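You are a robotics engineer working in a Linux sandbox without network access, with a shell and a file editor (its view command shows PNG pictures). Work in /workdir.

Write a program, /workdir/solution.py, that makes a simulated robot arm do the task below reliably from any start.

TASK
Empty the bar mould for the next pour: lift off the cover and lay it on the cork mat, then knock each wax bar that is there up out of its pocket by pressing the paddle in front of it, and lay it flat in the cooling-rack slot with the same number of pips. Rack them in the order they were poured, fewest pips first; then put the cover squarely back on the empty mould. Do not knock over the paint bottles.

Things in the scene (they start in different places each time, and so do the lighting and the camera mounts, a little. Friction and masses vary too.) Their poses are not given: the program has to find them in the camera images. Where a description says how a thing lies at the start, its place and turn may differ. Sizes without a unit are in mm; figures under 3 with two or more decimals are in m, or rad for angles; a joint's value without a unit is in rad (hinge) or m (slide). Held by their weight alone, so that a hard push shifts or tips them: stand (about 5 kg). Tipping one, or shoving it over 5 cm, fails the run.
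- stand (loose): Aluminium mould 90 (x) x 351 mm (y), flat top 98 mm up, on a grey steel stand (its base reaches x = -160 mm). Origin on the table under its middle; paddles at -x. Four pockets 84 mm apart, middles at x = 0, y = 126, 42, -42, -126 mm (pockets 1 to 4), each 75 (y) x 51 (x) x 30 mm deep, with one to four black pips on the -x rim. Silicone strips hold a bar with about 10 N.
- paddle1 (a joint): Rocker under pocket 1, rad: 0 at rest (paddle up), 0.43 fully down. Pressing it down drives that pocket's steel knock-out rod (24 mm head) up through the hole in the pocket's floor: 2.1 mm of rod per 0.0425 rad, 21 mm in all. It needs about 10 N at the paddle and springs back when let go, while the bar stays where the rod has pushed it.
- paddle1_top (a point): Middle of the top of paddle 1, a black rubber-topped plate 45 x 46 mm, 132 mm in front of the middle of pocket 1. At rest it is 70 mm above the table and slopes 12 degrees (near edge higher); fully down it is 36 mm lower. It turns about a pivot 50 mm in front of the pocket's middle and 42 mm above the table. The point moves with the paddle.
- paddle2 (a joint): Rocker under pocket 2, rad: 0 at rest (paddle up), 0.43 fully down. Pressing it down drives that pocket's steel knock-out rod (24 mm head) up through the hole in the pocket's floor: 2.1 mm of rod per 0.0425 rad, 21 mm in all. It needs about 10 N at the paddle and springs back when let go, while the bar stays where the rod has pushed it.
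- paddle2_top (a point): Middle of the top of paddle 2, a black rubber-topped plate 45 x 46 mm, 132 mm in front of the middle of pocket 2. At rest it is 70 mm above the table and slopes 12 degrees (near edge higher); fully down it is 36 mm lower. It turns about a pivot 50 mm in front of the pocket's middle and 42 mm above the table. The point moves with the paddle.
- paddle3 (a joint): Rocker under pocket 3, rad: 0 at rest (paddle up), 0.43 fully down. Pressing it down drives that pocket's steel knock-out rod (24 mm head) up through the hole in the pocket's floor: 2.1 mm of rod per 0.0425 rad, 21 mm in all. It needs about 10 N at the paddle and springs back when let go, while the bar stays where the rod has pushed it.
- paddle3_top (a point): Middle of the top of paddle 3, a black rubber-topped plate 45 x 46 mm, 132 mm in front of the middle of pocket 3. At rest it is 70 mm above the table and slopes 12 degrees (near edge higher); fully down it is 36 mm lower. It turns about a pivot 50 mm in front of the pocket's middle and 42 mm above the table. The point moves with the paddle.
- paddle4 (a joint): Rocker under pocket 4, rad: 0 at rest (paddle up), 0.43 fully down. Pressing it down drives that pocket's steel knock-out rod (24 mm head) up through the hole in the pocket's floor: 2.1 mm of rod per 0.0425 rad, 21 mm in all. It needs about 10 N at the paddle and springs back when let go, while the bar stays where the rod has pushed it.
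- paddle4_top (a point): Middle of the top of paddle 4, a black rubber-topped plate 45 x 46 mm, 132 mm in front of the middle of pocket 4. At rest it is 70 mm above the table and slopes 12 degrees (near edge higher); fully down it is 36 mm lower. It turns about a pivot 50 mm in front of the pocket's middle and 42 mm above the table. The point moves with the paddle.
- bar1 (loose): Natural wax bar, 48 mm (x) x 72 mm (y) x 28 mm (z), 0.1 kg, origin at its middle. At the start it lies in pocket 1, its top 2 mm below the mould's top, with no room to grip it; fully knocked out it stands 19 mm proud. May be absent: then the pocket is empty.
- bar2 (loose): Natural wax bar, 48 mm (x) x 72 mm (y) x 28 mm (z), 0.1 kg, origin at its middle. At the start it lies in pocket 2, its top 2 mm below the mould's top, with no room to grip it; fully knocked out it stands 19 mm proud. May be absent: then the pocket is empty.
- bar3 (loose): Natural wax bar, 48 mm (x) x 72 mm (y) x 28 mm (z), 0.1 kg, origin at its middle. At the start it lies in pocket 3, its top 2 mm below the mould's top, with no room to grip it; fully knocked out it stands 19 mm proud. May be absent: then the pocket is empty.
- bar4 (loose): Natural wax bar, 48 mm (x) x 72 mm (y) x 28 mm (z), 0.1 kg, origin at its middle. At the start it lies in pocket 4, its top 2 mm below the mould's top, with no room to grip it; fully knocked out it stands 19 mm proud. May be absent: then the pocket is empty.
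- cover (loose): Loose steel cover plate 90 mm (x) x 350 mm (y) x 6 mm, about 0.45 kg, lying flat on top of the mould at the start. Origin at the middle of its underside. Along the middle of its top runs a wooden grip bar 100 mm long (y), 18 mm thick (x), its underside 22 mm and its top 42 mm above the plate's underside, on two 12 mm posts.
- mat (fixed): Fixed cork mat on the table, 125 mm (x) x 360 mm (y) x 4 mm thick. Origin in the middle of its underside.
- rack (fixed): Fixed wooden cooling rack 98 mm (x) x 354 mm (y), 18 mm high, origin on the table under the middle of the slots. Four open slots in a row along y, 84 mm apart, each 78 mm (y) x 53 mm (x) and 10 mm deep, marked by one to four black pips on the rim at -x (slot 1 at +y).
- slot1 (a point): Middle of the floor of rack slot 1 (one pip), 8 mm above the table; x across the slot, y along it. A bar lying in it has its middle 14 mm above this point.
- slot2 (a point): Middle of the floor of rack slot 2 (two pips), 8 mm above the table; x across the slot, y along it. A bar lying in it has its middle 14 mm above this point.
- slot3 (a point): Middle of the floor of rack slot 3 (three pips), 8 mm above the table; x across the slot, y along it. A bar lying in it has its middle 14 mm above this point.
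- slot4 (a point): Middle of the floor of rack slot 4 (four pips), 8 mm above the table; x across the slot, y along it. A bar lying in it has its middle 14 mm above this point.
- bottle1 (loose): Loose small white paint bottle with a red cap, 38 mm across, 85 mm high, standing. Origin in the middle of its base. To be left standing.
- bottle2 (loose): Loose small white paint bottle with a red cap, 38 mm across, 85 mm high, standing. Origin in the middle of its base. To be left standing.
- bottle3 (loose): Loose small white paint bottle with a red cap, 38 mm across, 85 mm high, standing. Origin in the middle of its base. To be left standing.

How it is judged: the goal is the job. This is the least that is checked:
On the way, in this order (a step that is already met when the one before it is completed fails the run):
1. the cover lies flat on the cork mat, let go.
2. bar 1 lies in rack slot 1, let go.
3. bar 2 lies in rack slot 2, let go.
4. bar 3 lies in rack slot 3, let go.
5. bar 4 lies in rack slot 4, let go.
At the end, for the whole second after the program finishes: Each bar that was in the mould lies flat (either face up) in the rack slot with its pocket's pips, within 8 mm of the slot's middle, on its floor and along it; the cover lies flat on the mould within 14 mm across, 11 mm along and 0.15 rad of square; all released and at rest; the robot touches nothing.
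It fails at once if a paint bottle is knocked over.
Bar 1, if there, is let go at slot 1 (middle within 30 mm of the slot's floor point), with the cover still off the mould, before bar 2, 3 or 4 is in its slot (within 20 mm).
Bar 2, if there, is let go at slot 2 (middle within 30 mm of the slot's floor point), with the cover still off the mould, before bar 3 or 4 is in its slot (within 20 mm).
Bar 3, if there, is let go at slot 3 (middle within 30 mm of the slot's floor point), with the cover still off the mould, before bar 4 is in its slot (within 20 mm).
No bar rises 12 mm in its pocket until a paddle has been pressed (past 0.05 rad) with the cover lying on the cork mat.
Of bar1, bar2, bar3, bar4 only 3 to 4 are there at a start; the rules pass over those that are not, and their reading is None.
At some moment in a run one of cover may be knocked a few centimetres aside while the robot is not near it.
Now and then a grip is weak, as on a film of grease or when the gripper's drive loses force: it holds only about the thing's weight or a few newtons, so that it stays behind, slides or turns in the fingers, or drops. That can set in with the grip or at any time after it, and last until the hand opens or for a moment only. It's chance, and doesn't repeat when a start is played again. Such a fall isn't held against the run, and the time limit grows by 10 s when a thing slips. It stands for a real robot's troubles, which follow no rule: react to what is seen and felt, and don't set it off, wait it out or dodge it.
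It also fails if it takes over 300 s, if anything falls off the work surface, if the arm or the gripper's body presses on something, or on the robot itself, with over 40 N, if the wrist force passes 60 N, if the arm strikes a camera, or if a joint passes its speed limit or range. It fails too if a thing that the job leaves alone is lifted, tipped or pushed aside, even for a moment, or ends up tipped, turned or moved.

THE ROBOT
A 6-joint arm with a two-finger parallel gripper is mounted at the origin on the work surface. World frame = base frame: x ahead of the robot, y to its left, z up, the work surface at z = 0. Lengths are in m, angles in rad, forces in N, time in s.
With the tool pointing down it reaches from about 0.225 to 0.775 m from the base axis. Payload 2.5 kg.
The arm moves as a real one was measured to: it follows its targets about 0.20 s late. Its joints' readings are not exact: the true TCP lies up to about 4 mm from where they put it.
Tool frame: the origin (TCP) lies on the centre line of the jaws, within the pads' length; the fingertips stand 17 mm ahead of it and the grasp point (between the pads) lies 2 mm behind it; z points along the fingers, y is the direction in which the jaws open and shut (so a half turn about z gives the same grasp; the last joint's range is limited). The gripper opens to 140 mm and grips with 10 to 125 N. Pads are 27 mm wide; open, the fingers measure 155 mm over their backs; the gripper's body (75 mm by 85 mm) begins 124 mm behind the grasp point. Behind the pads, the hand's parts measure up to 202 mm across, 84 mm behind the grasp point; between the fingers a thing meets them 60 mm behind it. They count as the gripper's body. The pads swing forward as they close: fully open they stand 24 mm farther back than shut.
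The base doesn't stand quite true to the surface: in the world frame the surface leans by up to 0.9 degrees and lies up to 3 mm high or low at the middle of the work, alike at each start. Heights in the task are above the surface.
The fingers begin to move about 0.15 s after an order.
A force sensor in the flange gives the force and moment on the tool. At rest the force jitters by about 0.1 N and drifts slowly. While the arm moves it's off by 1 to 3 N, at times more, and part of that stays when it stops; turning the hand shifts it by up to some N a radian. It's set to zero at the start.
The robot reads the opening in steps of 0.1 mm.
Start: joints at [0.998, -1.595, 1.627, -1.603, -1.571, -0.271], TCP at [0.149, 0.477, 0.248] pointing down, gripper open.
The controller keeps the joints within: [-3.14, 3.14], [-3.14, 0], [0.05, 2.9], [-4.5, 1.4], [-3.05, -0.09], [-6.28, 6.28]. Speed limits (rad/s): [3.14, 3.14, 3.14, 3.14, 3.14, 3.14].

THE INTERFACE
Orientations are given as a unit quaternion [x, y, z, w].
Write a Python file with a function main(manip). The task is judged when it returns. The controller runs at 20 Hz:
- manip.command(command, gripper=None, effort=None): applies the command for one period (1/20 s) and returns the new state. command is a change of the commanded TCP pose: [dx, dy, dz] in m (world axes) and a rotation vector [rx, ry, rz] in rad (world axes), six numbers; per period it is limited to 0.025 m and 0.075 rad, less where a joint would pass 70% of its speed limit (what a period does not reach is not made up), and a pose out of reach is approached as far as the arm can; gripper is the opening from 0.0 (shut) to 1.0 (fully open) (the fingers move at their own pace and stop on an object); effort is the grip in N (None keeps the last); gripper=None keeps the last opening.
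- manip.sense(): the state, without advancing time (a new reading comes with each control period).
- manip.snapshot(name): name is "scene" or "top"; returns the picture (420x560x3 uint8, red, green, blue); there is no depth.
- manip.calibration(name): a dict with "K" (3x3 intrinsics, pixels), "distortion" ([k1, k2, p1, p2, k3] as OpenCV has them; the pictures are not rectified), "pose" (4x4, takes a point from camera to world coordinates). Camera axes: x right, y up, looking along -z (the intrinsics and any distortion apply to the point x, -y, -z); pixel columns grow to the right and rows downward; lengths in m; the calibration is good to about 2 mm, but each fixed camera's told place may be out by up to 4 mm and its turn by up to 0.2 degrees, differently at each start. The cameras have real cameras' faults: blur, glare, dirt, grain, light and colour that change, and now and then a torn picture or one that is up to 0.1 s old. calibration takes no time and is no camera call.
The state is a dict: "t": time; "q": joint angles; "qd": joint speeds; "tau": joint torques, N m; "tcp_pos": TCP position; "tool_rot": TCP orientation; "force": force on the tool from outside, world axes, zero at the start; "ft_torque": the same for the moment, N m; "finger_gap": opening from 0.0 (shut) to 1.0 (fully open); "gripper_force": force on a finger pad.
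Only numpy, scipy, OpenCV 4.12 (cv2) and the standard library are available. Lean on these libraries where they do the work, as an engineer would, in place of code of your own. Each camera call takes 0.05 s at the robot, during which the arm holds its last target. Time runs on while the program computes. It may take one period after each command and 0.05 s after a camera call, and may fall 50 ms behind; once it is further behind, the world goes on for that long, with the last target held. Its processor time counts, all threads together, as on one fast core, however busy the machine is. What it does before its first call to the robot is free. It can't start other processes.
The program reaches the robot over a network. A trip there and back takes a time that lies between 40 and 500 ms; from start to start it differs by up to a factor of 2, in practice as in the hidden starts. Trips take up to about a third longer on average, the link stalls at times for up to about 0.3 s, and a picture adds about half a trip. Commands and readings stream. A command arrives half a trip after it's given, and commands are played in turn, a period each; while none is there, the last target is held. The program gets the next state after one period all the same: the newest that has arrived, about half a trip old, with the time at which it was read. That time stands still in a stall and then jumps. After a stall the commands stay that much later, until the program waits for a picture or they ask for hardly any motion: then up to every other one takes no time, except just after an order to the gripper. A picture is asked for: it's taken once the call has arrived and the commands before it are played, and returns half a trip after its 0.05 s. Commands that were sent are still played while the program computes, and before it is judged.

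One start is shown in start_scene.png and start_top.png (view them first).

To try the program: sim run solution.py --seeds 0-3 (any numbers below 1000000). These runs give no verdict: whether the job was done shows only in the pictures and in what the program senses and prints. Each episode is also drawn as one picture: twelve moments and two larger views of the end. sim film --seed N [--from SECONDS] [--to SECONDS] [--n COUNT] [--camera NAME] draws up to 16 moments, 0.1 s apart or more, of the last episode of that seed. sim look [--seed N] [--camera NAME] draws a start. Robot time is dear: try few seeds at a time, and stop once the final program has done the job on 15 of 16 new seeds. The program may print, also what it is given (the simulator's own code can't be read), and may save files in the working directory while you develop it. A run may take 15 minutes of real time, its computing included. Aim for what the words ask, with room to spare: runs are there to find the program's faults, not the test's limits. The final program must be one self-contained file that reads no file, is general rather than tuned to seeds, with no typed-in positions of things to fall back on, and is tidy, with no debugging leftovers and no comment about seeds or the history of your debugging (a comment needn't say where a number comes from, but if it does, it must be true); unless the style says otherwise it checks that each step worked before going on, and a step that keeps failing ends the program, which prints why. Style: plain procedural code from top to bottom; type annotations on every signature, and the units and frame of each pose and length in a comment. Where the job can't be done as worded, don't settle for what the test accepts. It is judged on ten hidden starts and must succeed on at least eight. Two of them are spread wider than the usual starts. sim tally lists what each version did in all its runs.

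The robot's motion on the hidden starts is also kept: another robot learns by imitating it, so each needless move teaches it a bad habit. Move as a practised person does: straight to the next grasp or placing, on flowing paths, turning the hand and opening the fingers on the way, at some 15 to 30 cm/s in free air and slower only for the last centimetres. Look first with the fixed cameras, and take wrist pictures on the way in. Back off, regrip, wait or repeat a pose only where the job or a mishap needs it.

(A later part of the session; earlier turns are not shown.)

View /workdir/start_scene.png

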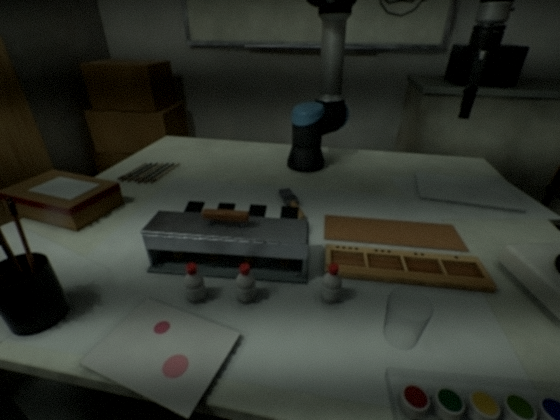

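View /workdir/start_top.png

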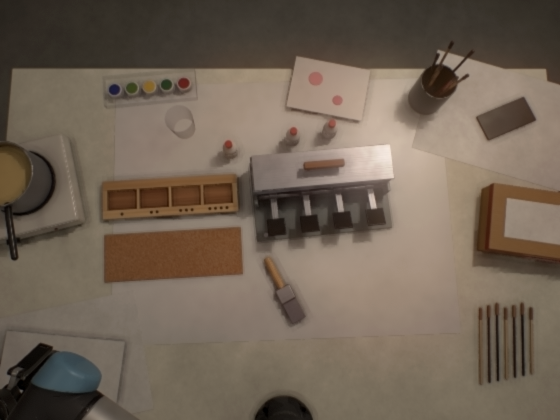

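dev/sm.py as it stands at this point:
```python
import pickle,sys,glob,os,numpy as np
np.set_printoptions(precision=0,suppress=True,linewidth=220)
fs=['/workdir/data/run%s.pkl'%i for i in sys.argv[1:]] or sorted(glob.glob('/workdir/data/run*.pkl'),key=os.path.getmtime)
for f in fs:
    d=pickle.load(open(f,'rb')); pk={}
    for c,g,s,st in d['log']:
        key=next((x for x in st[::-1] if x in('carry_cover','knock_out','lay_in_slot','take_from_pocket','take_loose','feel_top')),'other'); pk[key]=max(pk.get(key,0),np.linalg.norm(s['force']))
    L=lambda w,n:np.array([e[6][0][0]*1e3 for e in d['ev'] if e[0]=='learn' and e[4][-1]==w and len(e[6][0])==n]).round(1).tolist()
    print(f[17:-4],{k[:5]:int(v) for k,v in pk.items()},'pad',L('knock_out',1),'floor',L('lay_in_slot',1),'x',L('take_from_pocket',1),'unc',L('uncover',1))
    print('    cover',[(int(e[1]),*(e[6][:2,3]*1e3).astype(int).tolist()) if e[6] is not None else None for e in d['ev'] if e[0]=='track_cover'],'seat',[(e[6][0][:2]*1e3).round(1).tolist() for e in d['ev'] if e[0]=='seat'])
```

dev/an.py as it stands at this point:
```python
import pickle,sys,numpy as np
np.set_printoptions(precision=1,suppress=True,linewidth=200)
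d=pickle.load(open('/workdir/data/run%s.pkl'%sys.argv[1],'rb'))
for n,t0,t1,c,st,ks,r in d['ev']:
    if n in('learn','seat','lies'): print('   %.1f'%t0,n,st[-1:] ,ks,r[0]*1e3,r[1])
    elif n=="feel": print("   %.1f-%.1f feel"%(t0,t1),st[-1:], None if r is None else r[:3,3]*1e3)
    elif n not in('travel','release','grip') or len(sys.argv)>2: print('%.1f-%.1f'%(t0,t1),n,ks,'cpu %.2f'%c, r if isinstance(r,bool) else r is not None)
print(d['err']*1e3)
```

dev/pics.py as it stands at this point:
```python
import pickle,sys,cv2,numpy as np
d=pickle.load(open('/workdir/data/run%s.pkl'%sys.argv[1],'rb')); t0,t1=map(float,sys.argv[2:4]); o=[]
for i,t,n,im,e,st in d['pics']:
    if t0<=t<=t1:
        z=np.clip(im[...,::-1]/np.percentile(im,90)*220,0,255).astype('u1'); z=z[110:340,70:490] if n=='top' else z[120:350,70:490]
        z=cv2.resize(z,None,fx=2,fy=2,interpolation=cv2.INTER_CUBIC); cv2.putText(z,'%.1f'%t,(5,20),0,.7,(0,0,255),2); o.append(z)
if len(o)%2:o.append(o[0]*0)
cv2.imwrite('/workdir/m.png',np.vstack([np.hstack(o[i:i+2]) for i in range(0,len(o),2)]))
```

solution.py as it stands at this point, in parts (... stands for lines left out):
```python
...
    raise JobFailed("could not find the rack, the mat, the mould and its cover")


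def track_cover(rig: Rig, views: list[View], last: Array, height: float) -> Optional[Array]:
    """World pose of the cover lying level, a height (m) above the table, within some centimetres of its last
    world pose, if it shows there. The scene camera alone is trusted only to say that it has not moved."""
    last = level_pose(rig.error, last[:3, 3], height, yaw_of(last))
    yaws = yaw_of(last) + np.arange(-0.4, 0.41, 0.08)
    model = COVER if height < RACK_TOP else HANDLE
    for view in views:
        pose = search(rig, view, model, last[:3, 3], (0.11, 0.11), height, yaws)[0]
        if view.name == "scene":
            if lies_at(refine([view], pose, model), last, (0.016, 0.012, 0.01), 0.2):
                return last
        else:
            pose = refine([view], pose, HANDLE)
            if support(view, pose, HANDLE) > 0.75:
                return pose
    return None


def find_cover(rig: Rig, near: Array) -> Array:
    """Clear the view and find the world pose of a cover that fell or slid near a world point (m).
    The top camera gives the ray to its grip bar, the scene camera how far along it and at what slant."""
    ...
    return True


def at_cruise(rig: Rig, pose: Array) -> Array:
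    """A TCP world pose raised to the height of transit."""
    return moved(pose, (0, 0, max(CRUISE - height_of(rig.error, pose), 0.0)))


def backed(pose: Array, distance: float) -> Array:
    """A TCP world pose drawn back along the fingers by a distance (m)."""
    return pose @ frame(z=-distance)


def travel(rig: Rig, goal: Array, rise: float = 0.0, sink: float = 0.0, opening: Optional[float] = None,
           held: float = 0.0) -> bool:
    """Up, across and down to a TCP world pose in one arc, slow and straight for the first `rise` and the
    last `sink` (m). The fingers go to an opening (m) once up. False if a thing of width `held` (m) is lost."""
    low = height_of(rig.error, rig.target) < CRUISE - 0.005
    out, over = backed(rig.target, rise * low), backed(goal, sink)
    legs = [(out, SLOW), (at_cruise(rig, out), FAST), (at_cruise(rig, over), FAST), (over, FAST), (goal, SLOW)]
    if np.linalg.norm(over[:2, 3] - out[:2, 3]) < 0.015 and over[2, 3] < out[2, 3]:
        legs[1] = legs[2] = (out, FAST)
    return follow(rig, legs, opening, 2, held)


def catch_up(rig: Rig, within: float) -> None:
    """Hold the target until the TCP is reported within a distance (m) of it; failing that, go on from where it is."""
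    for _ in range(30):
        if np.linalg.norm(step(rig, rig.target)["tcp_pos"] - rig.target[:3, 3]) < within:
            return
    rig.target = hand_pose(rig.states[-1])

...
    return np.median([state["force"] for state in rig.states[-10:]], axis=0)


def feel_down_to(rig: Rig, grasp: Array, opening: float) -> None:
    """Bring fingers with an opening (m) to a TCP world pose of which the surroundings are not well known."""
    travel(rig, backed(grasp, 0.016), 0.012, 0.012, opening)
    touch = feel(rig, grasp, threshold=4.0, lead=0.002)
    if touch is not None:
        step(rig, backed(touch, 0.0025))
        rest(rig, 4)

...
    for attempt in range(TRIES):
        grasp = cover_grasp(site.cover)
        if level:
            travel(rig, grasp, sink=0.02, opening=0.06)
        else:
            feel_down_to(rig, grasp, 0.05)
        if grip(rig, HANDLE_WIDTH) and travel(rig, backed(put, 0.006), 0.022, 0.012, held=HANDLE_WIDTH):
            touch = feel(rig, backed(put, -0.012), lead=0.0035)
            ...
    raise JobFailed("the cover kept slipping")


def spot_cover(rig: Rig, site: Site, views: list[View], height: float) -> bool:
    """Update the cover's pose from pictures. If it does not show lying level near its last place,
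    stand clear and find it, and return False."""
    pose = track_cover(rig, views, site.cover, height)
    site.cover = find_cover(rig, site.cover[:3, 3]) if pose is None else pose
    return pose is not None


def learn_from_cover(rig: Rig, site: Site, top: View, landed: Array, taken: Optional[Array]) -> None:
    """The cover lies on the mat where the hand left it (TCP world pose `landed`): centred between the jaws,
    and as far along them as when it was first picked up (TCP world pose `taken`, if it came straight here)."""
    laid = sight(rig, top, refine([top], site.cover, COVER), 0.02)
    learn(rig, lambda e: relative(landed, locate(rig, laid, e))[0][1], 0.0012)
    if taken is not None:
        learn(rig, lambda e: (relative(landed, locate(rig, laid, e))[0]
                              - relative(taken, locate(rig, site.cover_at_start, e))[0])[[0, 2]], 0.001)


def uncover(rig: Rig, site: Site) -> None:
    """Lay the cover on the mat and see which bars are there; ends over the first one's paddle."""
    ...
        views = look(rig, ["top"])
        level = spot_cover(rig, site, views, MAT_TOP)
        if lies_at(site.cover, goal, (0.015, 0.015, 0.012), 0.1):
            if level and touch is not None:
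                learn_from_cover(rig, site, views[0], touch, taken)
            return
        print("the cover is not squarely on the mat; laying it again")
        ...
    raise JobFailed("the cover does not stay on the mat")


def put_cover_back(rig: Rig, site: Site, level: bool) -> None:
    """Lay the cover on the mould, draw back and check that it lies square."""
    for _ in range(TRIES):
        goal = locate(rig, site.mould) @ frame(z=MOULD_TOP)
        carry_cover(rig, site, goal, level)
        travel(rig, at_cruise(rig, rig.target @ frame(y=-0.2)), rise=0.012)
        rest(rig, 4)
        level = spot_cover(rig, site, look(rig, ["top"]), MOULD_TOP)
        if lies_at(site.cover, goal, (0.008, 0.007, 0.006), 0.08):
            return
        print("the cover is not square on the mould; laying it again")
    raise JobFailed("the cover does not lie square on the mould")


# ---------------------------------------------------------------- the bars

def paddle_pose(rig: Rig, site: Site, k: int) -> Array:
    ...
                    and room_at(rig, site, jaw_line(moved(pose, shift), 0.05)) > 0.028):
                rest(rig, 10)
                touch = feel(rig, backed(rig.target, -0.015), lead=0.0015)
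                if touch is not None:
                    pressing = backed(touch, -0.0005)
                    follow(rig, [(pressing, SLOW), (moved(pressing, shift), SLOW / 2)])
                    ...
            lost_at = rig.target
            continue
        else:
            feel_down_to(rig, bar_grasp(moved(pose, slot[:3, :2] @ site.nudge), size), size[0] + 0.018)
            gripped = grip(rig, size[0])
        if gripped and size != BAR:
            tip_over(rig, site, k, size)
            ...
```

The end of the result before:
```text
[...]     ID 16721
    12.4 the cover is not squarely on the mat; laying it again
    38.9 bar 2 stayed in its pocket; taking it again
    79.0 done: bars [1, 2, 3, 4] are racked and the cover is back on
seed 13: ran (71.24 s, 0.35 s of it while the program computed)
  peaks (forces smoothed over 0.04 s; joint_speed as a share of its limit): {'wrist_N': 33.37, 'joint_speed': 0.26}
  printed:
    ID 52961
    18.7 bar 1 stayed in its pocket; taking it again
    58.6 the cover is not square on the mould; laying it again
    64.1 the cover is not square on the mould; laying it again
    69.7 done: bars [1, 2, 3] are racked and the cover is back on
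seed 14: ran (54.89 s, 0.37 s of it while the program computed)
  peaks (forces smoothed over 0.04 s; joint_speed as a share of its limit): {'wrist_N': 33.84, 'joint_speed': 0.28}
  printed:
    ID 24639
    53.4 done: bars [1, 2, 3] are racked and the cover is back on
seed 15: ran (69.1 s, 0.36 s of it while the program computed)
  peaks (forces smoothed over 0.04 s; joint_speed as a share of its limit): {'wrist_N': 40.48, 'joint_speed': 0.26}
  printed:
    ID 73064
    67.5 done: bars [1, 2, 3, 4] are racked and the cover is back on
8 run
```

```bash
cd /workdir; python dev/sm.py 30224 851 76141 90121 16721 52961 24639 73064; python dev/an.py 76141 | tail -14; python dev/an.py 52961 | tail -24;  python dev/pics.py 76141 44 56; cp m.png m1.png; python dev/pics.py 52961 48 70;  python -c "
import cv2,numpy as np
a=cv2.imread('m1.png');b=cv2.imread('m.png')
cv2.imwrite('m.png',cv2.resize(np.vstack([a,b]),None,fx=.8,fy=.8))"
```

View /workdir/m.png

```text
   40.1 learn ('take_from_pocket',) [] [-0.] True
37.3-40.1 take_from_pocket [3] cpu 0.06 True
   42.6-44.4 feel ('lay_in_slot',) [ 517.6 -366.1   38.4]
40.1-44.4 lay_in_slot [3] cpu 0.09 True
   44.7 learn () [] [0.3] True
44.7-46.3 hover_over_cover [] cpu 0.03 False
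46.3-46.3 shows_in_slot [3] cpu 0.00 True
   46.3 lies ('track_cover',) [] [ 4.1 -3.7 -0.  -0.  -0.  44. ] True
46.3-46.3 track_cover [] cpu 0.07 True
   50.6-52.0 feel ('carry_cover',) [602.3 167.  129.8]
46.3-52.2 carry_cover [True] cpu 0.11 True
53.6-53.6 track_cover [] cpu 0.02 True
   53.6 lies ('put_cover_back',) [] [ 4.   7.6 -0.  -0.  -0.   4.7] False
[-2.6  0.3 -9.  -0.1  0.3 -1.6  0.3  0.3 -0.6 -0.3 -2.5 -2.2 -2.3  0.6 -1.5]
42.6-42.6 shows_in_slot [1] cpu 0.00 True
   45.3 learn ('take_from_pocket',) [] [0.4] True
42.6-45.4 take_from_pocket [2] cpu 0.05 True
   48.1-49.7 feel ('lay_in_slot',) [523.  191.4  36.1]
45.4-49.7 lay_in_slot [2] cpu 0.09 True
   50.0 learn () [] [2.1] True
50.0-51.5 hover_over_cover [] cpu 0.04 False
51.5-51.5 shows_in_slot [2] cpu 0.00 True
   51.5 lies ('track_cover',) [] [ 3.5  6.7  0.   0.   0.  37.5] True
51.5-51.5 track_cover [] cpu 0.07 True
   56.0-57.0 feel ('carry_cover',) [ 591.3 -249.3  136.5]
51.5-57.2 carry_cover [True] cpu 0.13 True
58.6-58.6 track_cover [] cpu 0.02 True
   58.6 lies ('put_cover_back',) [] [ 12.6 -23.4  -0.   -0.   -0.   -3. ] False
   61.5-62.4 feel ('carry_cover',) [ 591.3 -249.3  136.3]
58.6-62.7 carry_cover [True] cpu 0.09 True
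64.1-64.1 track_cover [] cpu 0.02 True
   64.1 lies ('put_cover_back',) [] [  0.9 -11.2  -0.   -0.    0.    0. ] False
   67.1-68.1 feel ('carry_cover',) [ 591.3 -249.3  136.1]
64.1-68.3 carry_cover [True] cpu 0.11 True
69.7-69.7 track_cover [] cpu 0.02 True
   69.7 lies ('put_cover_back',) [] [ 0.9 -0.4 -0.  -0.  -0.  -1.6] True
51.5-69.7 put_cover_back [True] cpu 0.51 False
[ -1.3   2.3 -10.6  -1.2  -0.1  -5.2  -0.4   1.    0.2  -0.5   0.2  -1.5   1.8  -0.1   1.1]
Traceback (most recent call last):
  File "/workdir/dev/sm.py", line 9, in <module>
    print(f[17:-4],{k[:5]:int(v) for k,v in pk.items()},'pad',L('knock_out',1),'floor',L('lay_in_slot',1),'x',L('take_from_pocket',1),'unc',L('uncover',1))
                                                              ~^^^^^^^^^^^^^^^
  File "/workdir/dev/sm.py", line 8, in <lambda>
    L=lambda w,n:np.array([e[6][0][0]*1e3 for e in d['ev'] if e[0]=='learn' and e[4][-1]==w and len(e[6][0])==n]).round(1).tolist()
                                                                                ~~~~^^^^
IndexError: tuple index out of range
```

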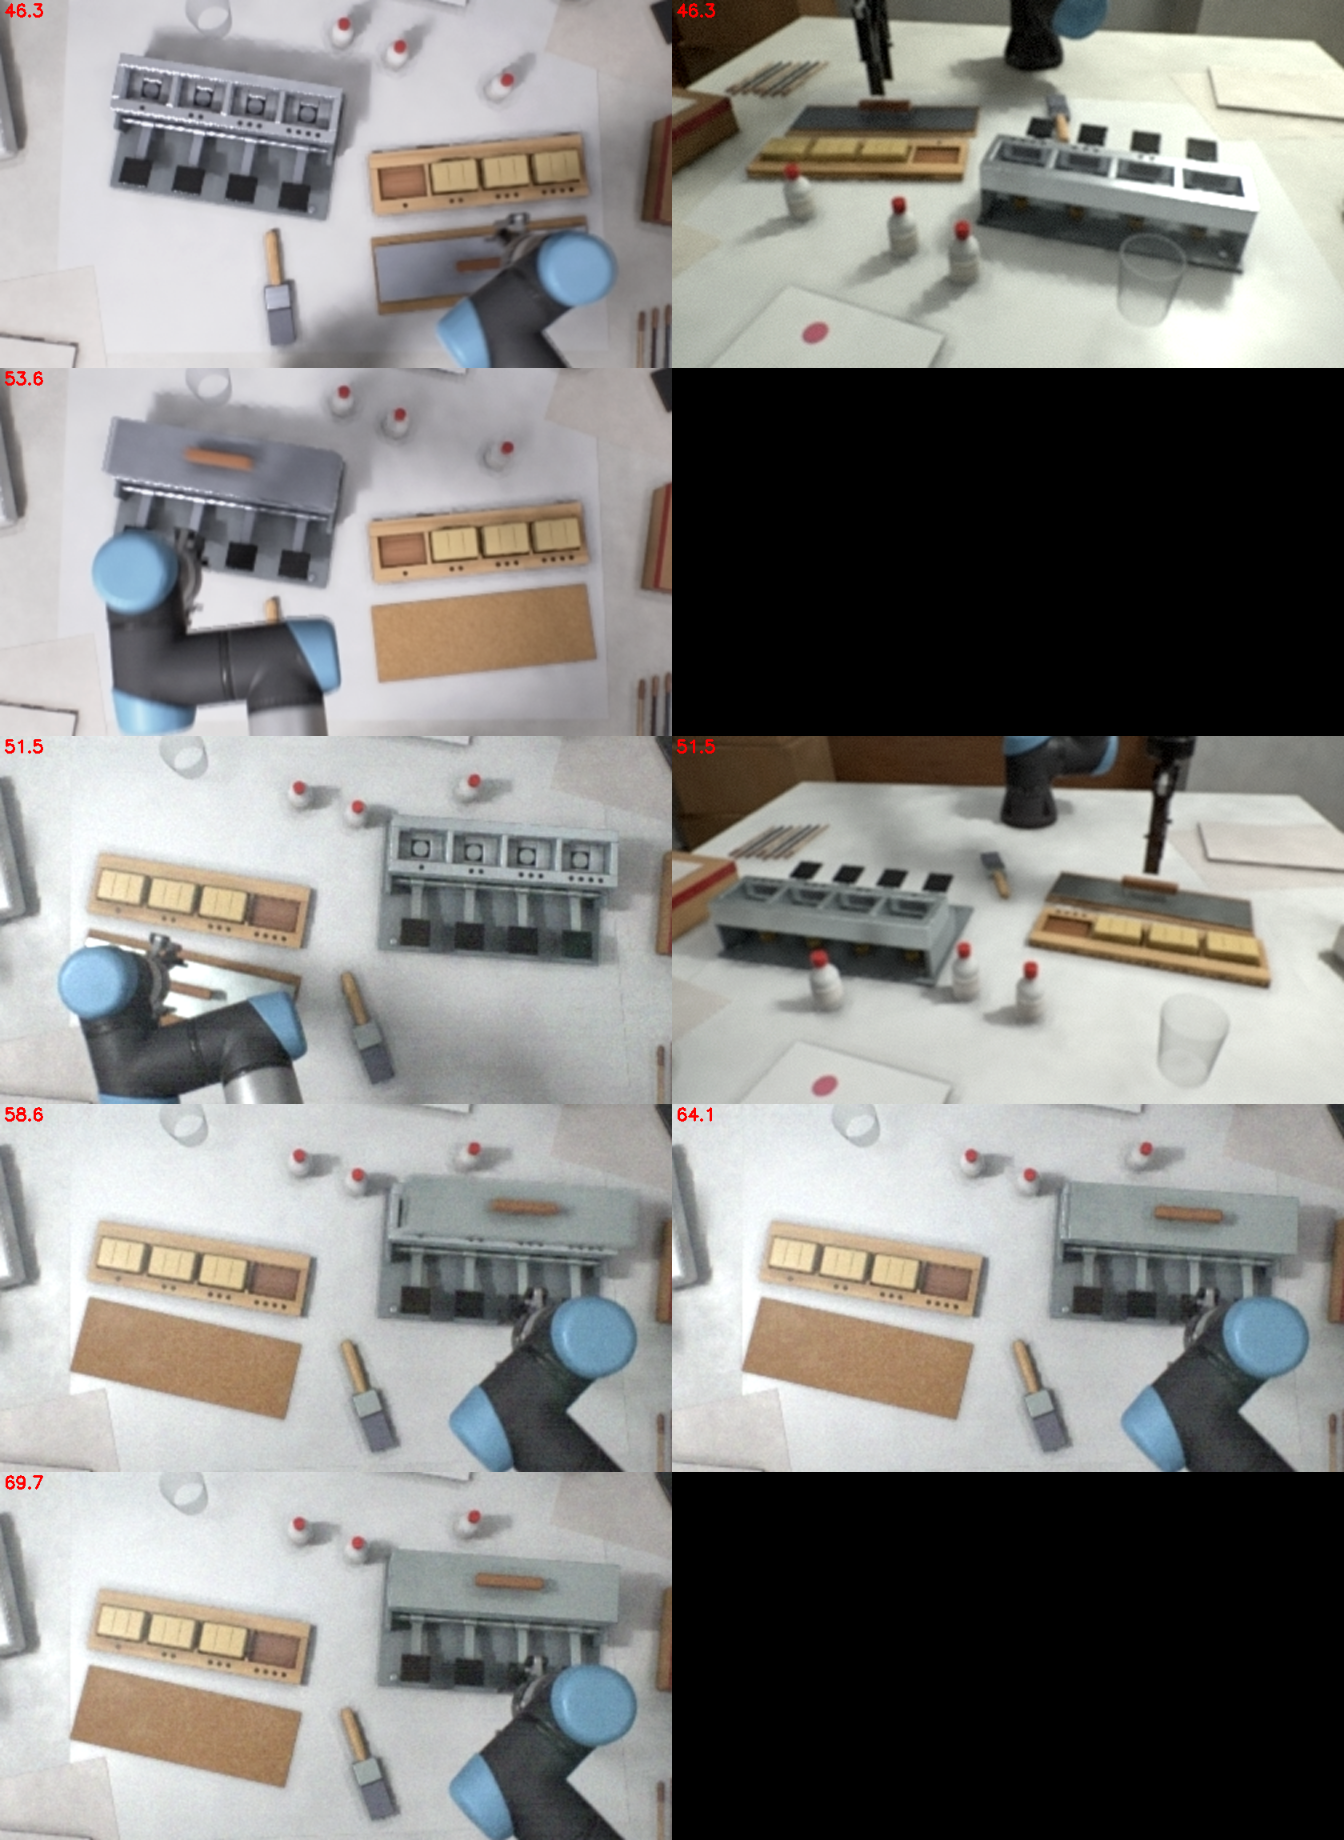

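```bash
cd /workdir; python - <<'E'
s=open('solution.py').read()
def rep(a,b,n=1):
    global s
    assert s.count(a)>=1,a
    s=s.replace(a,b)
def block(a,b,new):
    global s
    i=s.index(a); j=s.index(b,i); s=s[:i]+new+s[j:]
block("def track_cover","def find_cover",'''def track_cover(rig: Rig, views: list[View], last: Array, height: float) -> Optional[Array]:
    """World pose of the cover lying level, a height (m) above the table, within some centimetres of its last
    world pose, if it shows there. The scene camera alone is trusted only to say that it has not moved."""
    last = level_pose(rig.error, last[:3, 3], height, yaw_of(last))
    yaws = yaw_of(last) + np.arange(-0.4, 0.41, 0.08)
    on_mat = height < RACK_TOP
    model = COVER if on_mat else HANDLE
    for view in views:
        pose = search(rig, view, model, last[:3, 3], (0.11, 0.11), height, yaws)[0]
        if view.name == "top":
            pose = refine([view], pose, HANDLE)
            if support(view, pose, HANDLE) > 0.75:
                return pose
        elif lies_at(refine([view], pose, model), last, (0.016, 0.01, 1) if on_mat else (0.01, 0.007, 1), 0.11):
            return last
    return None


''')
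block("def spot_cover","def learn_from_cover",'''def spot_cover(rig: Rig, site: Site, views: list[View], height: float) -> bool:
    """Update the pose of the cover, expected level at a height (m) above the table, from pictures. If it has
    moved, look again until it is at rest, standing clear if need be. Returns whether it does lie level there."""
    for _ in range(TRIES):
        last = site.cover
        pose = track_cover(rig, views, last, height)
        site.cover = find_cover(rig, last[:3, 3]) if pose is None else pose
        level = level_pose(rig.error, site.cover[:3, 3], height, yaw_of(site.cover))
        shift, turn = relative(level, site.cover)
        if abs(shift[2]) > 0.008 or np.linalg.norm(turn) > 0.07:
            return False
        if lies_at(site.cover, last, (0.006, 0.006, 0.015), 0.1):
            return True
        views = look(rig, ["top"])
    return False


''')
block("def put_cover_back","# ---------------------------------------------------------------- the bars",'''def put_cover_back(rig: Rig, site: Site, level: bool) -> None:
    """Lay the cover on the mould, lift the hand off and check that it lies square."""
    for _ in range(TRIES):
        goal = locate(rig, site.mould) @ frame(z=MOULD_TOP)
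        carry_cover(rig, site, goal, level)
        follow(rig, [(backed(cover_grasp(goal), 0.06), FAST)])
        catch_up(rig, 0.02)
        level = spot_cover(rig, site, look(rig, ["scene"]), MOULD_TOP)
        if level and lies_at(site.cover, goal, (0.008, 0.007, 0.008), 0.08):
            return
        print("the cover is not square on the mould; laying it again")
    raise JobFailed("the cover does not lie square on the mould")


''')
block("def at_cruise","def backed","")
block("def travel","def catch_up",'''def travel(rig: Rig, goal: Array, rise: float = 0.0, sink: float = 0.0, opening: Optional[float] = None,
           held: float = 0.0, cruise: float = CRUISE) -> bool:
    """Up to a cruising height (m above the table), across and down to a TCP world pose in one arc, slow and
    straight for the first `rise` and the last `sink` (m). The fingers go to an opening (m) once up.
    Returns False if a thing of width `held` (m) is lost on the way."""
    def raised(pose: Array) -> Array:
        return moved(pose, (0, 0, max(cruise - height_of(rig.error, pose), 0.0)))

    low = height_of(rig.error, rig.target) < cruise - 0.005
    out, over = backed(rig.target, rise * low), backed(goal, sink)
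    legs = [(out, SLOW), (raised(out), FAST), (raised(over), FAST), (over, FAST), (goal, SLOW)]
    if np.linalg.norm(over[:2, 3] - out[:2, 3]) < 0.015 and over[2, 3] < out[2, 3]:
        legs[1] = legs[2] = (out, FAST)
    return follow(rig, legs, opening, 2, held)


''')
rep("""            travel(rig, grasp, sink=0.02, opening=0.06)
        else:
            feel_down_to(rig, grasp, 0.05)""","""            close = np.linalg.norm(grasp[:2, 3] - rig.target[:2, 3]) < 0.1
            travel(rig, grasp, sink=0.02, opening=0.06, cruise=height_of(rig.error, grasp) + 0.045 if close else CRUISE)
        else:
            feel_down_to(rig, grasp, 0.05, 0.026)""")
block("def feel_down_to","    touch = feel(rig, grasp",'''def feel_down_to(rig: Rig, grasp: Array, opening: float, distance: float) -> None:
    """Bring fingers with an opening (m) to an uncertain TCP world pose, feeling the way over a last distance (m)."""
    travel(rig, backed(grasp, distance), 0.012, 0.012, opening)
''')
rep("size), size[0] + 0.018)\n            gripped","size), size[0] + 0.018, 0.016)\n            gripped")
rep("if level and touch is not None:\n                learn_from","if touch is not None:\n                learn_from")
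open('solution.py','w').write(s)
E
sed -i "s/e\[4\]\[-1\]==w/(e[4] or ('lay_in_slot',))[-1]==w/; s/'unc',L('uncover',1)/'unc',L('uncover',1),L('uncover',2)/" dev/sm.py;  python dev/sm.py 30224 851 76141 90121 16721 52961 24639 73064; awk 'length>120{print FILENAME": "FNR}' solution.py; sed -n '/^# -* the cover/,$p' solution.py
```

```text
30224 {'other': 25, 'carry': 31, 'knock': 30, 'take_': 25, 'lay_i': 11} pad [1.7, -0.8, -0.3, -0.5] floor [-0.2, -0.8, -0.8, -0.8] x [1.1, 0.4, 0.5, 0.0] unc [] []
    cover [(0, 589, 227), (2, 589, 227), (13, 349, -244), (28, 371, -207), (39, 371, -207), (51, 371, -206), (60, 371, -206), (67, 590, 223)] seat []
851 {'other': 28, 'carry': 36, 'knock': 31, 'take_': 29, 'lay_i': 12} pad [-0.7, 0.7, -0.3] floor [-1.9, -1.3, -1.3] x [0.4, 0.4, 0.0] unc [2.9] [-1.1]
    cover [(0, 645, -142), (3, 645, -142), (11, 428, 260), (25, 425, 260), (37, 425, 260), None, (60, 642, -144)] seat []
76141 {'other': 30, 'carry': 40, 'knock': 36, 'take_': 26, 'lay_i': 13} pad [-3.7, -0.7, -0.4] floor [2.0, 0.6, 0.3] x [-2.4, -0.7, -0.0] unc [2.7] [-2.2]
    cover [(0, 604, 169), (2, 604, 169), (11, 359, -250), (25, 357, -250), (37, 358, -251), (46, 358, -251), (53, 607, 173)] seat []
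90121 {'other': 24, 'carry': 26, 'knock': 29, 'take_': 22, 'lay_i': 10} pad [-3.8, -0.3, -0.1] floor [2.2, 0.0, -0.2] x [-4.5, 0.4, 0.0] unc [-1.3] [-1.0]
    cover [(0, 564, 263), (2, 564, 263), (12, 425, -261), (26, 428, -262), (38, 414, -229), (48, 414, -229), (55, 569, 257)] seat []
16721 {'other': 30, 'carry': 35, 'knock': 34, 'take_': 27, 'lay_i': 13} pad [1.0, -0.9, -0.2, -0.2] floor [-0.2, -0.1, -0.3, 0.0] x [0.0, 0.4, 0.0, 0.0, -0.0] unc [1.8] []
    cover [(0, 628, -199), (3, 628, -199), (12, 375, 300), (20, 354, 270), (35, 353, 270), (50, 352, 270), (62, 352, 271), (71, 352, 271), (79, 627, -199)] seat []
52961 {'other': 26, 'carry': 30, 'knock': 29, 'take_': 30, 'lay_i': 12} pad [-4.7, -1.2, -0.2] floor [-0.4, -0.5, 2.1] x [0.0, 0.0, 0.0, 0.4] unc [0.7] [2.8]
    cover [(0, 593, -249), (4, 593, -249), (12, 388, 253), (30, 387, 252), (42, 387, 253), (51, 387, 253), (58, 602, -274), (64, 591, -260), (69, 592, -250)] seat []
24639 {'other': 25, 'carry': 33, 'knock': 30, 'take_': 27, 'lay_i': 9} pad [-1.0, -0.5, -0.1] floor [-1.3, -1.4, 1.5] x [1.9, 0.4] unc [-0.2] [1.7]
    cover [(0, 582, -230), (3, 582, -230), (11, 462, 212), (26, 476, 165), (38, 475, 163), (47, 475, 163), (53, 582, -233)] seat []
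73064 {'other': 31, 'carry': 37, 'knock': 37, 'take_': 25, 'lay_i': 15} pad [-3.9, -0.8, -0.6, 0.1] floor [1.5, -0.3, -0.5, -0.6] x [-3.2, 0.0, -0.0, -0.0] unc [1.1] [-2.8]
    cover [(0, 578, 177), (2, 578, 177), (12, 332, -285), (26, 332, -284), (39, 253, -298), (50, 253, -297), (60, 253, -299), (67, 576, 179)] seat []
# ---------------------------------------------------------------- the cover

def cover_grasp(cover: Array) -> Array:
    """TCP world pose that holds the cover, at a world pose, by its grip bar."""
    return cover @ frame(z=COVER_GRASP) @ HAND_DOWN


def hover_over_cover(rig: Rig, site: Site) -> None:
    """Bring the open hand over the cover's last known place."""
    travel(rig, backed(cover_grasp(site.cover), 0.045), rise=0.01, opening=0.06)


def carry_cover(rig: Rig, site: Site, goal: Array, level: bool) -> Optional[Array]:
    """Take the cover from its known pose, where it may or may not lie level, and lay it at a world pose,
    picking it up again if it slips. Returns the touch with which it landed, or None after a slip."""
    put = cover_grasp(goal)
    for attempt in range(TRIES):
        grasp = cover_grasp(site.cover)
        if level:
            close = np.linalg.norm(grasp[:2, 3] - rig.target[:2, 3]) < 0.1
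            travel(rig, grasp, sink=0.02, opening=0.06, cruise=height_of(rig.error, grasp) + 0.045 if close else CRUISE)
        else:
            feel_down_to(rig, grasp, 0.05, 0.026)
        if grip(rig, HANDLE_WIDTH) and travel(rig, backed(put, 0.006), 0.022, 0.012, held=HANDLE_WIDTH):
            touch = feel(rig, backed(put, -0.012), lead=0.0035)
            if gap(rig) > HANDLE_WIDTH - GAP_PLAY:
                release(rig, 0.05, touch)
                site.cover = goal
                return None if attempt else touch
        print("the cover slipped out; taking it again")
        lost_at = let_go(rig, HANDLE_WIDTH)
        if not (level and stayed_behind(grasp, lost_at, 0.023)):
            site.cover, level = find_cover(rig, lost_at[:3, 3]), False
    raise JobFailed("the cover kept slipping")


def spot_cover(rig: Rig, site: Site, views: list[View], height: float) -> bool:
    """Update the pose of the cover, expected level at a height (m) above the table, from pictures. If it has
    moved, look again until it is at rest, standing clear if need be. Returns whether it does lie level there."""
    for _ in range(TRIES):
        last = site.cover
        pose = track_cover(rig, views, last, height)
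        site.cover = find_cover(rig, last[:3, 3]) if pose is None else pose
        level = level_pose(rig.error, site.cover[:3, 3], height, yaw_of(site.cover))
        shift, turn = relative(level, site.cover)
        if abs(shift[2]) > 0.008 or np.linalg.norm(turn) > 0.07:
            return False
        if lies_at(site.cover, last, (0.006, 0.006, 0.015), 0.1):
            return True
        views = look(rig, ["top"])
    return False


def learn_from_cover(rig: Rig, site: Site, top: View, landed: Array, taken: Optional[Array]) -> None:
    """The cover lies on the mat where the hand left it (TCP world pose `landed`): centred between the jaws,
    and as far along them as when it was first picked up (TCP world pose `taken`, if it came straight here)."""
    laid = sight(rig, top, refine([top], site.cover, COVER), 0.02)
    learn(rig, lambda e: relative(landed, locate(rig, laid, e))[0][1], 0.0012)
    if taken is not None:
        learn(rig, lambda e: (relative(landed, locate(rig, laid, e))[0]
                              - relative(taken, locate(rig, site.cover_at_start, e))[0])[[0, 2]], 0.001)


def uncover(rig: Rig, site: Site) -> None:
    """Lay the cover on the mat and see which bars are there; ends over the first one's paddle."""
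    hover_over_cover(rig, site)
    level = spot_cover(rig, site, look(rig, ["scene"]), MOULD_TOP)
    taken = cover_grasp(site.cover) if level else None
    for _ in range(TRIES):
        goal = locate(rig, site.mat) @ frame(z=MAT_TOP)
        touch = carry_cover(rig, site, goal, level)
        if not site.bars:
            find_bars(rig, site)
        hover_over_paddle(rig, site, min(site.bars))
        views = look(rig, ["top"])
        level = spot_cover(rig, site, views, MAT_TOP)
        if lies_at(site.cover, goal, (0.015, 0.015, 0.012), 0.1):
            if touch is not None:
                learn_from_cover(rig, site, views[0], touch, taken)
            return
        print("the cover is not squarely on the mat; laying it again")
        taken = None
    raise JobFailed("the cover does not stay on the mat")


def put_cover_back(rig: Rig, site: Site, level: bool) -> None:
    """Lay the cover on the mould, lift the hand off and check that it lies square."""
    for _ in range(TRIES):
        goal = locate(rig, site.mould) @ frame(z=MOULD_TOP)
        carry_cover(rig, site, goal, level)
        follow(rig, [(backed(cover_grasp(goal), 0.06), FAST)])
        catch_up(rig, 0.02)
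        level = spot_cover(rig, site, look(rig, ["scene"]), MOULD_TOP)
        if level and lies_at(site.cover, goal, (0.008, 0.007, 0.008), 0.08):
            return
        print("the cover is not square on the mould; laying it again")
    raise JobFailed("the cover does not lie square on the mould")


# ---------------------------------------------------------------- the bars

def paddle_pose(rig: Rig, site: Site, k: int) -> Array:
    """TCP world pose that holds paddle k at its stop."""
    return locate(rig, site.mould) @ frame(PADDLE_X, ROW[k], PADDLE_DOWN) @ HAND_DOWN


def hover_over_paddle(rig: Rig, site: Site, k: int) -> None:
    """Bring the shut fingers just over paddle k."""
    travel(rig, backed(paddle_pose(rig, site, k), 0.05), rise=0.012, opening=0.0)


def knock_out(rig: Rig, site: Site, k: int) -> None:
    """Press paddle k until its stop is felt, and ease off."""
    for _ in range(TRIES):
        down = paddle_pose(rig, site, k)
        at_table = np.r_[1, down[:2, 3] - WORK_MIDDLE]
        doubt = np.sqrt(at_table @ rig.covariance[:3, :3] @ at_table)  # m, of the table's height there
        margin = 0.002 + 2 * doubt
        idle = idle_force(rig)
        travel(rig, backed(down, margin), rise=0.012 if gap(rig) > 0.01 else 0.0, sink=0.042 - margin, opening=0.0)
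        touch = feel(rig, backed(down, -0.015), threshold=15.0, lead=0.003, idle=idle)
        if touch is not None and abs(touch[2, 3] - down[2, 3]) < 0.004 + 4 * doubt:
            step(rig, moved(rig.target, (0, 0, touch[2, 3] - rig.target[2, 3])))
            learn(rig, lambda e: height_of(e, touch) - PADDLE_DOWN, 0.001)
            site.bars[k] = locate(rig, site.mould) @ frame(0, ROW[k], BAR_PROUD)
            return
        print(f"paddle {k + 1} did not go down to its stop; pressing again")
        follow(rig, [(backed(down, 0.06), FAST)])
        rest(rig, 12)
    raise JobFailed(f"paddle {k + 1} does not go down to its stop")


def bar_grasp(pose: Array, size: Sequence[float]) -> Array:
    """TCP world pose that holds a bar, of a size (m) and with its middle at a world pose, by its top."""
    return pose @ frame(z=size[2] / 2 + BAR_GRASP) @ HAND_DOWN


def take_from_pocket(rig: Rig, site: Site, k: int) -> bool:
    """Grip knocked-out bar k. The fingers close gently, and the first to touch shows where the bar is."""
    def bar_at(error: Array) -> Array:
        return locate(rig, site.mould, error) @ frame(0, ROW[k], BAR_PROUD)

    opening = BAR[0] + 0.016
    travel(rig, bar_grasp(bar_at(rig.error), BAR), sink=0.02, opening=opening)
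    begun, idle = len(rig.states), idle_force(rig)
    for width in np.arange(opening, BAR[0] - 0.002, -0.0014):
        step(rig, rig.target, width)
    if not grip(rig, BAR[0]):
        return False
    states = rig.states[begun:]
    first = next((i for i, state in enumerate(states) if state["gripper_force"] > 0.25), 0)
    before, after = (states[i]["finger_gap"] * FULL_GAP for i in (first - 1, first))
    if first and before - after < 0.003:
        push = (states[-1]["force"] - idle) @ rig.target[:3, 1]
        offset = max(after - BAR[0], 0.0) / 2 * np.clip(push, -1, 1)  # m, along the jaws
        learn(rig, lambda e: relative(rig.target, bar_at(e))[0][1] - offset, 0.0007)
        step(rig, rig.target @ frame(y=offset))
    return True


def jaw_line(pose: Array, reach: float) -> Array:
    """World points (m) along the x axis of a world pose, a reach (m) each way."""
    return apply(pose, np.linspace(-reach, reach, 9)[:, None] * (1, 0, 0))


def feel_top(rig: Rig, site: Site, pose: Array, size: Sequence[float]) -> Array:
    """Correct the world pose of a bar of a size (m) by touching its top with the shut fingers; ends just over it."""
    facing = max((pose, pose @ frame(turn=(0, 0, -np.copysign(np.pi / 2, yaw_of(pose))))),
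                 key=lambda way: min(room_at(rig, site, jaw_line(way, 0.03)), 0.025))
    on_top = facing @ frame(z=size[2] / 2 + FINGERTIP) @ HAND_DOWN
    under = ground(rig, site, jaw_line(facing, 0.012)).max() + FINGERTIP - height_of(rig.error, on_top)
    travel(rig, backed(on_top, 0.012 + max(under, 0.0)), 0.012, 0.012, 0.0)
    touch = feel(rig, backed(on_top, -0.025), threshold=3.0, lead=0.002)
    follow(rig, [(backed(on_top if touch is None else touch, 0.008), SLOW)])
    if touch is None:
        return pose
    ray = pose[:3, 3] - camera_pose(rig, "top", rig.error)[:3, 3]
    return moved(pose, ray / ray[2] * (touch[2, 3] - on_top[2, 3]))


def drag_clear(rig: Rig, site: Site, pose: Array) -> bool:
    """If a flat bar (world pose) lies on the table too near the mould or a bottle to be gripped, drag it
    out under the shut fingers, which are just over it. Returns whether it was dragged."""
    if height_of(rig.error, pose) > 0.02 or room_at(rig, site, jaw_line(pose, 0.05)) > 0.02:
        return False
    mould, least = locate(rig, site.mould), min(room_at(rig, site, pose[None, :3, 3]) - 0.002, 0.04)
    for distance in np.arange(0.03, 0.16, 0.01):
        for angle in np.arange(8) * np.pi / 4:
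            shift = mould[:3, :2] @ (np.cos(angle), np.sin(angle)) * distance
            way = pose[:3, 3] + np.linspace(0, 1, 12)[:, None] * shift
            swept = np.vstack([way + corner for corner in box((0, 0, 0), BAR)[::2] @ pose[:3, :3].T])
            if (room_at(rig, site, way) > least and np.mean(ground(rig, site, swept) > 0) < 0.1
                    and room_at(rig, site, jaw_line(moved(pose, shift), 0.05)) > 0.028):
                rest(rig, 10)
                touch = feel(rig, backed(rig.target, -0.015), lead=0.0015)
                if touch is not None:
                    pressing = backed(touch, -0.0005)
                    follow(rig, [(pressing, SLOW), (moved(pressing, shift), SLOW / 2)])
                    rest(rig, 6)
                return True
    return False


def off_the_rim(states: list[dict], idle: Array, hand: Array) -> Array:
    """Step (m, x and y of the TCP world pose `hand`) away from the side on which a held bar was borne,
    told by the moment in the readings of one touch."""
    wrenches = np.array([[*state["force"], *state["ft_torque"]] for state in states])
    pressed = wrenches[:, 2] - idle[2] > 3
    free = np.median(wrenches[np.argsort(wrenches[:, 2])[:max(np.sum(~pressed), 1)]], axis=0)
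    force, torque = (wrenches[pressed].mean(0) - free).reshape(2, 3) @ hand[:3, :3]
    torque = torque - np.cross((0, 0, SENSOR_TO_BAR), force)
    borne = np.array([torque[1], -torque[0]]) / (BAR[1], BAR[0])
    return -0.003 * borne / np.linalg.norm(borne)


def lay_in_slot(rig: Rig, site: Site, k: int) -> Optional[Array]:
    """Carry the held flat bar to slot k and lower it in, edging it off the rim if it lands there.
    Returns the TCP's world pose at the touch on the slot's floor, or None if there was none. Does not let go."""
    depth = RACK_TOP - SLOT_FLOOR
    down = bar_grasp(slot_pose(rig, site, k) @ frame(*site.nudge), BAR)
    if not travel(rig, backed(down, depth + 0.005), 0.02, 0.012, held=BAR[0]):
        return None
    idle, aside = idle_force(rig), None
    for _ in range(4):
        begun = len(rig.states) - 1
        # A bar that has met the rim may hang tilted, and has to be pressed level.
        touch = feel(rig, backed(down, -0.008), threshold=4.0 if aside is None else 12.0, idle=idle)
        if touch is None or gap(rig) < BAR[0] - GAP_PLAY:
            return None
        above = touch[2, 3] - down[2, 3]
        if above < (0.0045 if aside is None else 0.002):
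            return touch
        print(f"bar {k + 1} met the rim; edging it in")
        lifted = backed(down, above + 0.002)
        step(rig, lifted)
        catch_up(rig, 0.001)
        if aside is None or above > depth - 0.003:
            aside = off_the_rim(rig.states[begun:], idle, down)
        down = down @ frame(*aside)
        follow(rig, [(backed(down, above + 0.002), SLOW)])
        catch_up(rig, 0.0015)
        if np.linalg.norm(rig.states[-1]["force"][:2] - idle[:2]) > 5:  # against a wall, so it is inside
            follow(rig, [(lifted, SLOW)])
            return None
    return None


def tip_over(rig: Rig, site: Site, k: int, size: Sequence[float]) -> None:
    """Lean a held bar that stood on its side or end (size in m) over slot k and let it fall flat."""
    lean = (0, -0.75, 0) if size == BAR_ON_SIDE else (0.6 * np.sign(ROW[k]), 0, 0)
    leaning = slot_pose(rig, site, k) @ frame(turn=lean)
    lowest = apply(leaning, box((0, 0, 0), size))[:, 2].min()
    rim = slot_pose(rig, site, k)[2, 3] - BAR[2] / 2 + RACK_TOP - SLOT_FLOOR
    travel(rig, bar_grasp(moved(leaning, (0, 0, rim + 0.002 - lowest)), size), 0.02, 0.01, held=size[0])
    release(rig, size[0] + 0.016)
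    follow(rig, [(backed(rig.target, 0.035), SLOW)])


def recover_bar(rig: Rig, site: Site, k: int, lost_at: Array) -> None:
    """Find bar k near the TCP world pose at which it was last held, and handle it until it is felt in its slot."""
    for _ in range(TRIES + 1):
        pose, size = find_bar(rig, site, k, lost_at[:3, 3])
        pose = feel_top(rig, site, pose, size)
        slot = site.bars[k] = slot_pose(rig, site, k)
        if size == BAR and lies_at(pose, slot, (0.006, 0.006, 0.003), 0.15):
            return
        print(f"bar {k + 1} is not in its slot; taking it again")
        if lies_at(pose, lost_at @ HAND_DOWN, (0.009, 0.009, 0.025), 0.15) and lies_at(pose, slot, (0.015,) * 3, 0.15):
            site.nudge = relative(slot, lost_at)[0][:2] - relative(slot, pose)[0][:2]  # let go on the rim
        sunk = locate(rig, site.mould) @ frame(0, ROW[k], BAR_PROUD - 0.017)
        if size == BAR and lies_at(pose, sunk, (0.006, 0.006, 0.012), 0.15):
            knock_out(rig, site, k)
            gripped = take_from_pocket(rig, site, k)
        elif size == BAR and drag_clear(rig, site, pose):
            lost_at = rig.target
            continue
        else:
            feel_down_to(rig, bar_grasp(moved(pose, slot[:3, :2] @ site.nudge), size), size[0] + 0.018, 0.016)
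            gripped = grip(rig, size[0])
        if gripped and size != BAR:
            tip_over(rig, site, k, size)
            lost_at = rig.target
            continue
        touch = lay_in_slot(rig, site, k) if gripped else None
        if touch is not None:
            release(rig, BAR[0] + 0.016, touch)
            return
        lost_at = let_go(rig, size[0])
    raise JobFailed(f"bar {k + 1} does not go into its slot")


def rack_bar(rig: Rig, site: Site, k: int) -> None:
    """Move knocked-out bar k from its pocket to its slot."""
    for _ in range(TRIES):
        gripped = take_from_pocket(rig, site, k)
        grasp = rig.target
        touch = lay_in_slot(rig, site, k) if gripped else None
        if touch is not None:
            release(rig, BAR[0] + 0.016, touch)
            site.nudge = relative(slot_pose(rig, site, k), rig.target)[0][:2]
            learn(rig, lambda e: touch[2, 3] - bar_grasp(slot_pose(rig, site, k, e), BAR)[2, 3], 0.003)
            site.bars[k] = slot_pose(rig, site, k)
            return
        lost_at = let_go(rig, BAR[0])
        if not stayed_behind(grasp, lost_at, FINGERTIP - BAR_GRASP):
            break
        print(f"bar {k + 1} stayed in its pocket; taking it again")
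    print(f"bar {k + 1} was not felt to reach its slot's floor; looking for it")
    recover_bar(rig, site, k, lost_at)


def confirm_bar(rig: Rig, site: Site, k: int, views: list[View]) -> bool:
    """Check in pictures that bar k lies in its slot; if in doubt, see to it and return False."""
    if shows_in_slot(rig, site, k, views):
        return True
    recover_bar(rig, site, k, bar_grasp(slot_pose(rig, site, k) @ frame(*site.nudge), BAR))
    return False


# ---------------------------------------------------------------- the job

def main(manip: Any) -> None:
    """Do the whole job, or print why it had to stop."""
    state = manip.sense()
    rig = Rig(manip, {name: manip.calibration(name) for name in ERROR_INDEX}, hand_pose(state), [state])
    try:
        site = survey(rig)
        uncover(rig, site)
        order = sorted(site.bars)
        for previous, k in zip([None] + order, order):
            knock_out(rig, site, k)
            if previous is not None:
                views = look(rig)
                pose = track_cover(rig, views, site.cover, MAT_TOP)
                site.cover = site.cover if pose is None else pose
                confirm_bar(rig, site, previous, views)
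            rack_bar(rig, site, k)
        hover_over_cover(rig, site)
        views = look(rig)
        if not confirm_bar(rig, site, order[-1], views):
            hover_over_cover(rig, site)
            views = look(rig)
        put_cover_back(rig, site, spot_cover(rig, site, views, MAT_TOP))
        print(f"done: bars {[k + 1 for k in order]} are racked and the cover is back on")
    except JobFailed as reason:
        print(f"stopped: {reason}")
```

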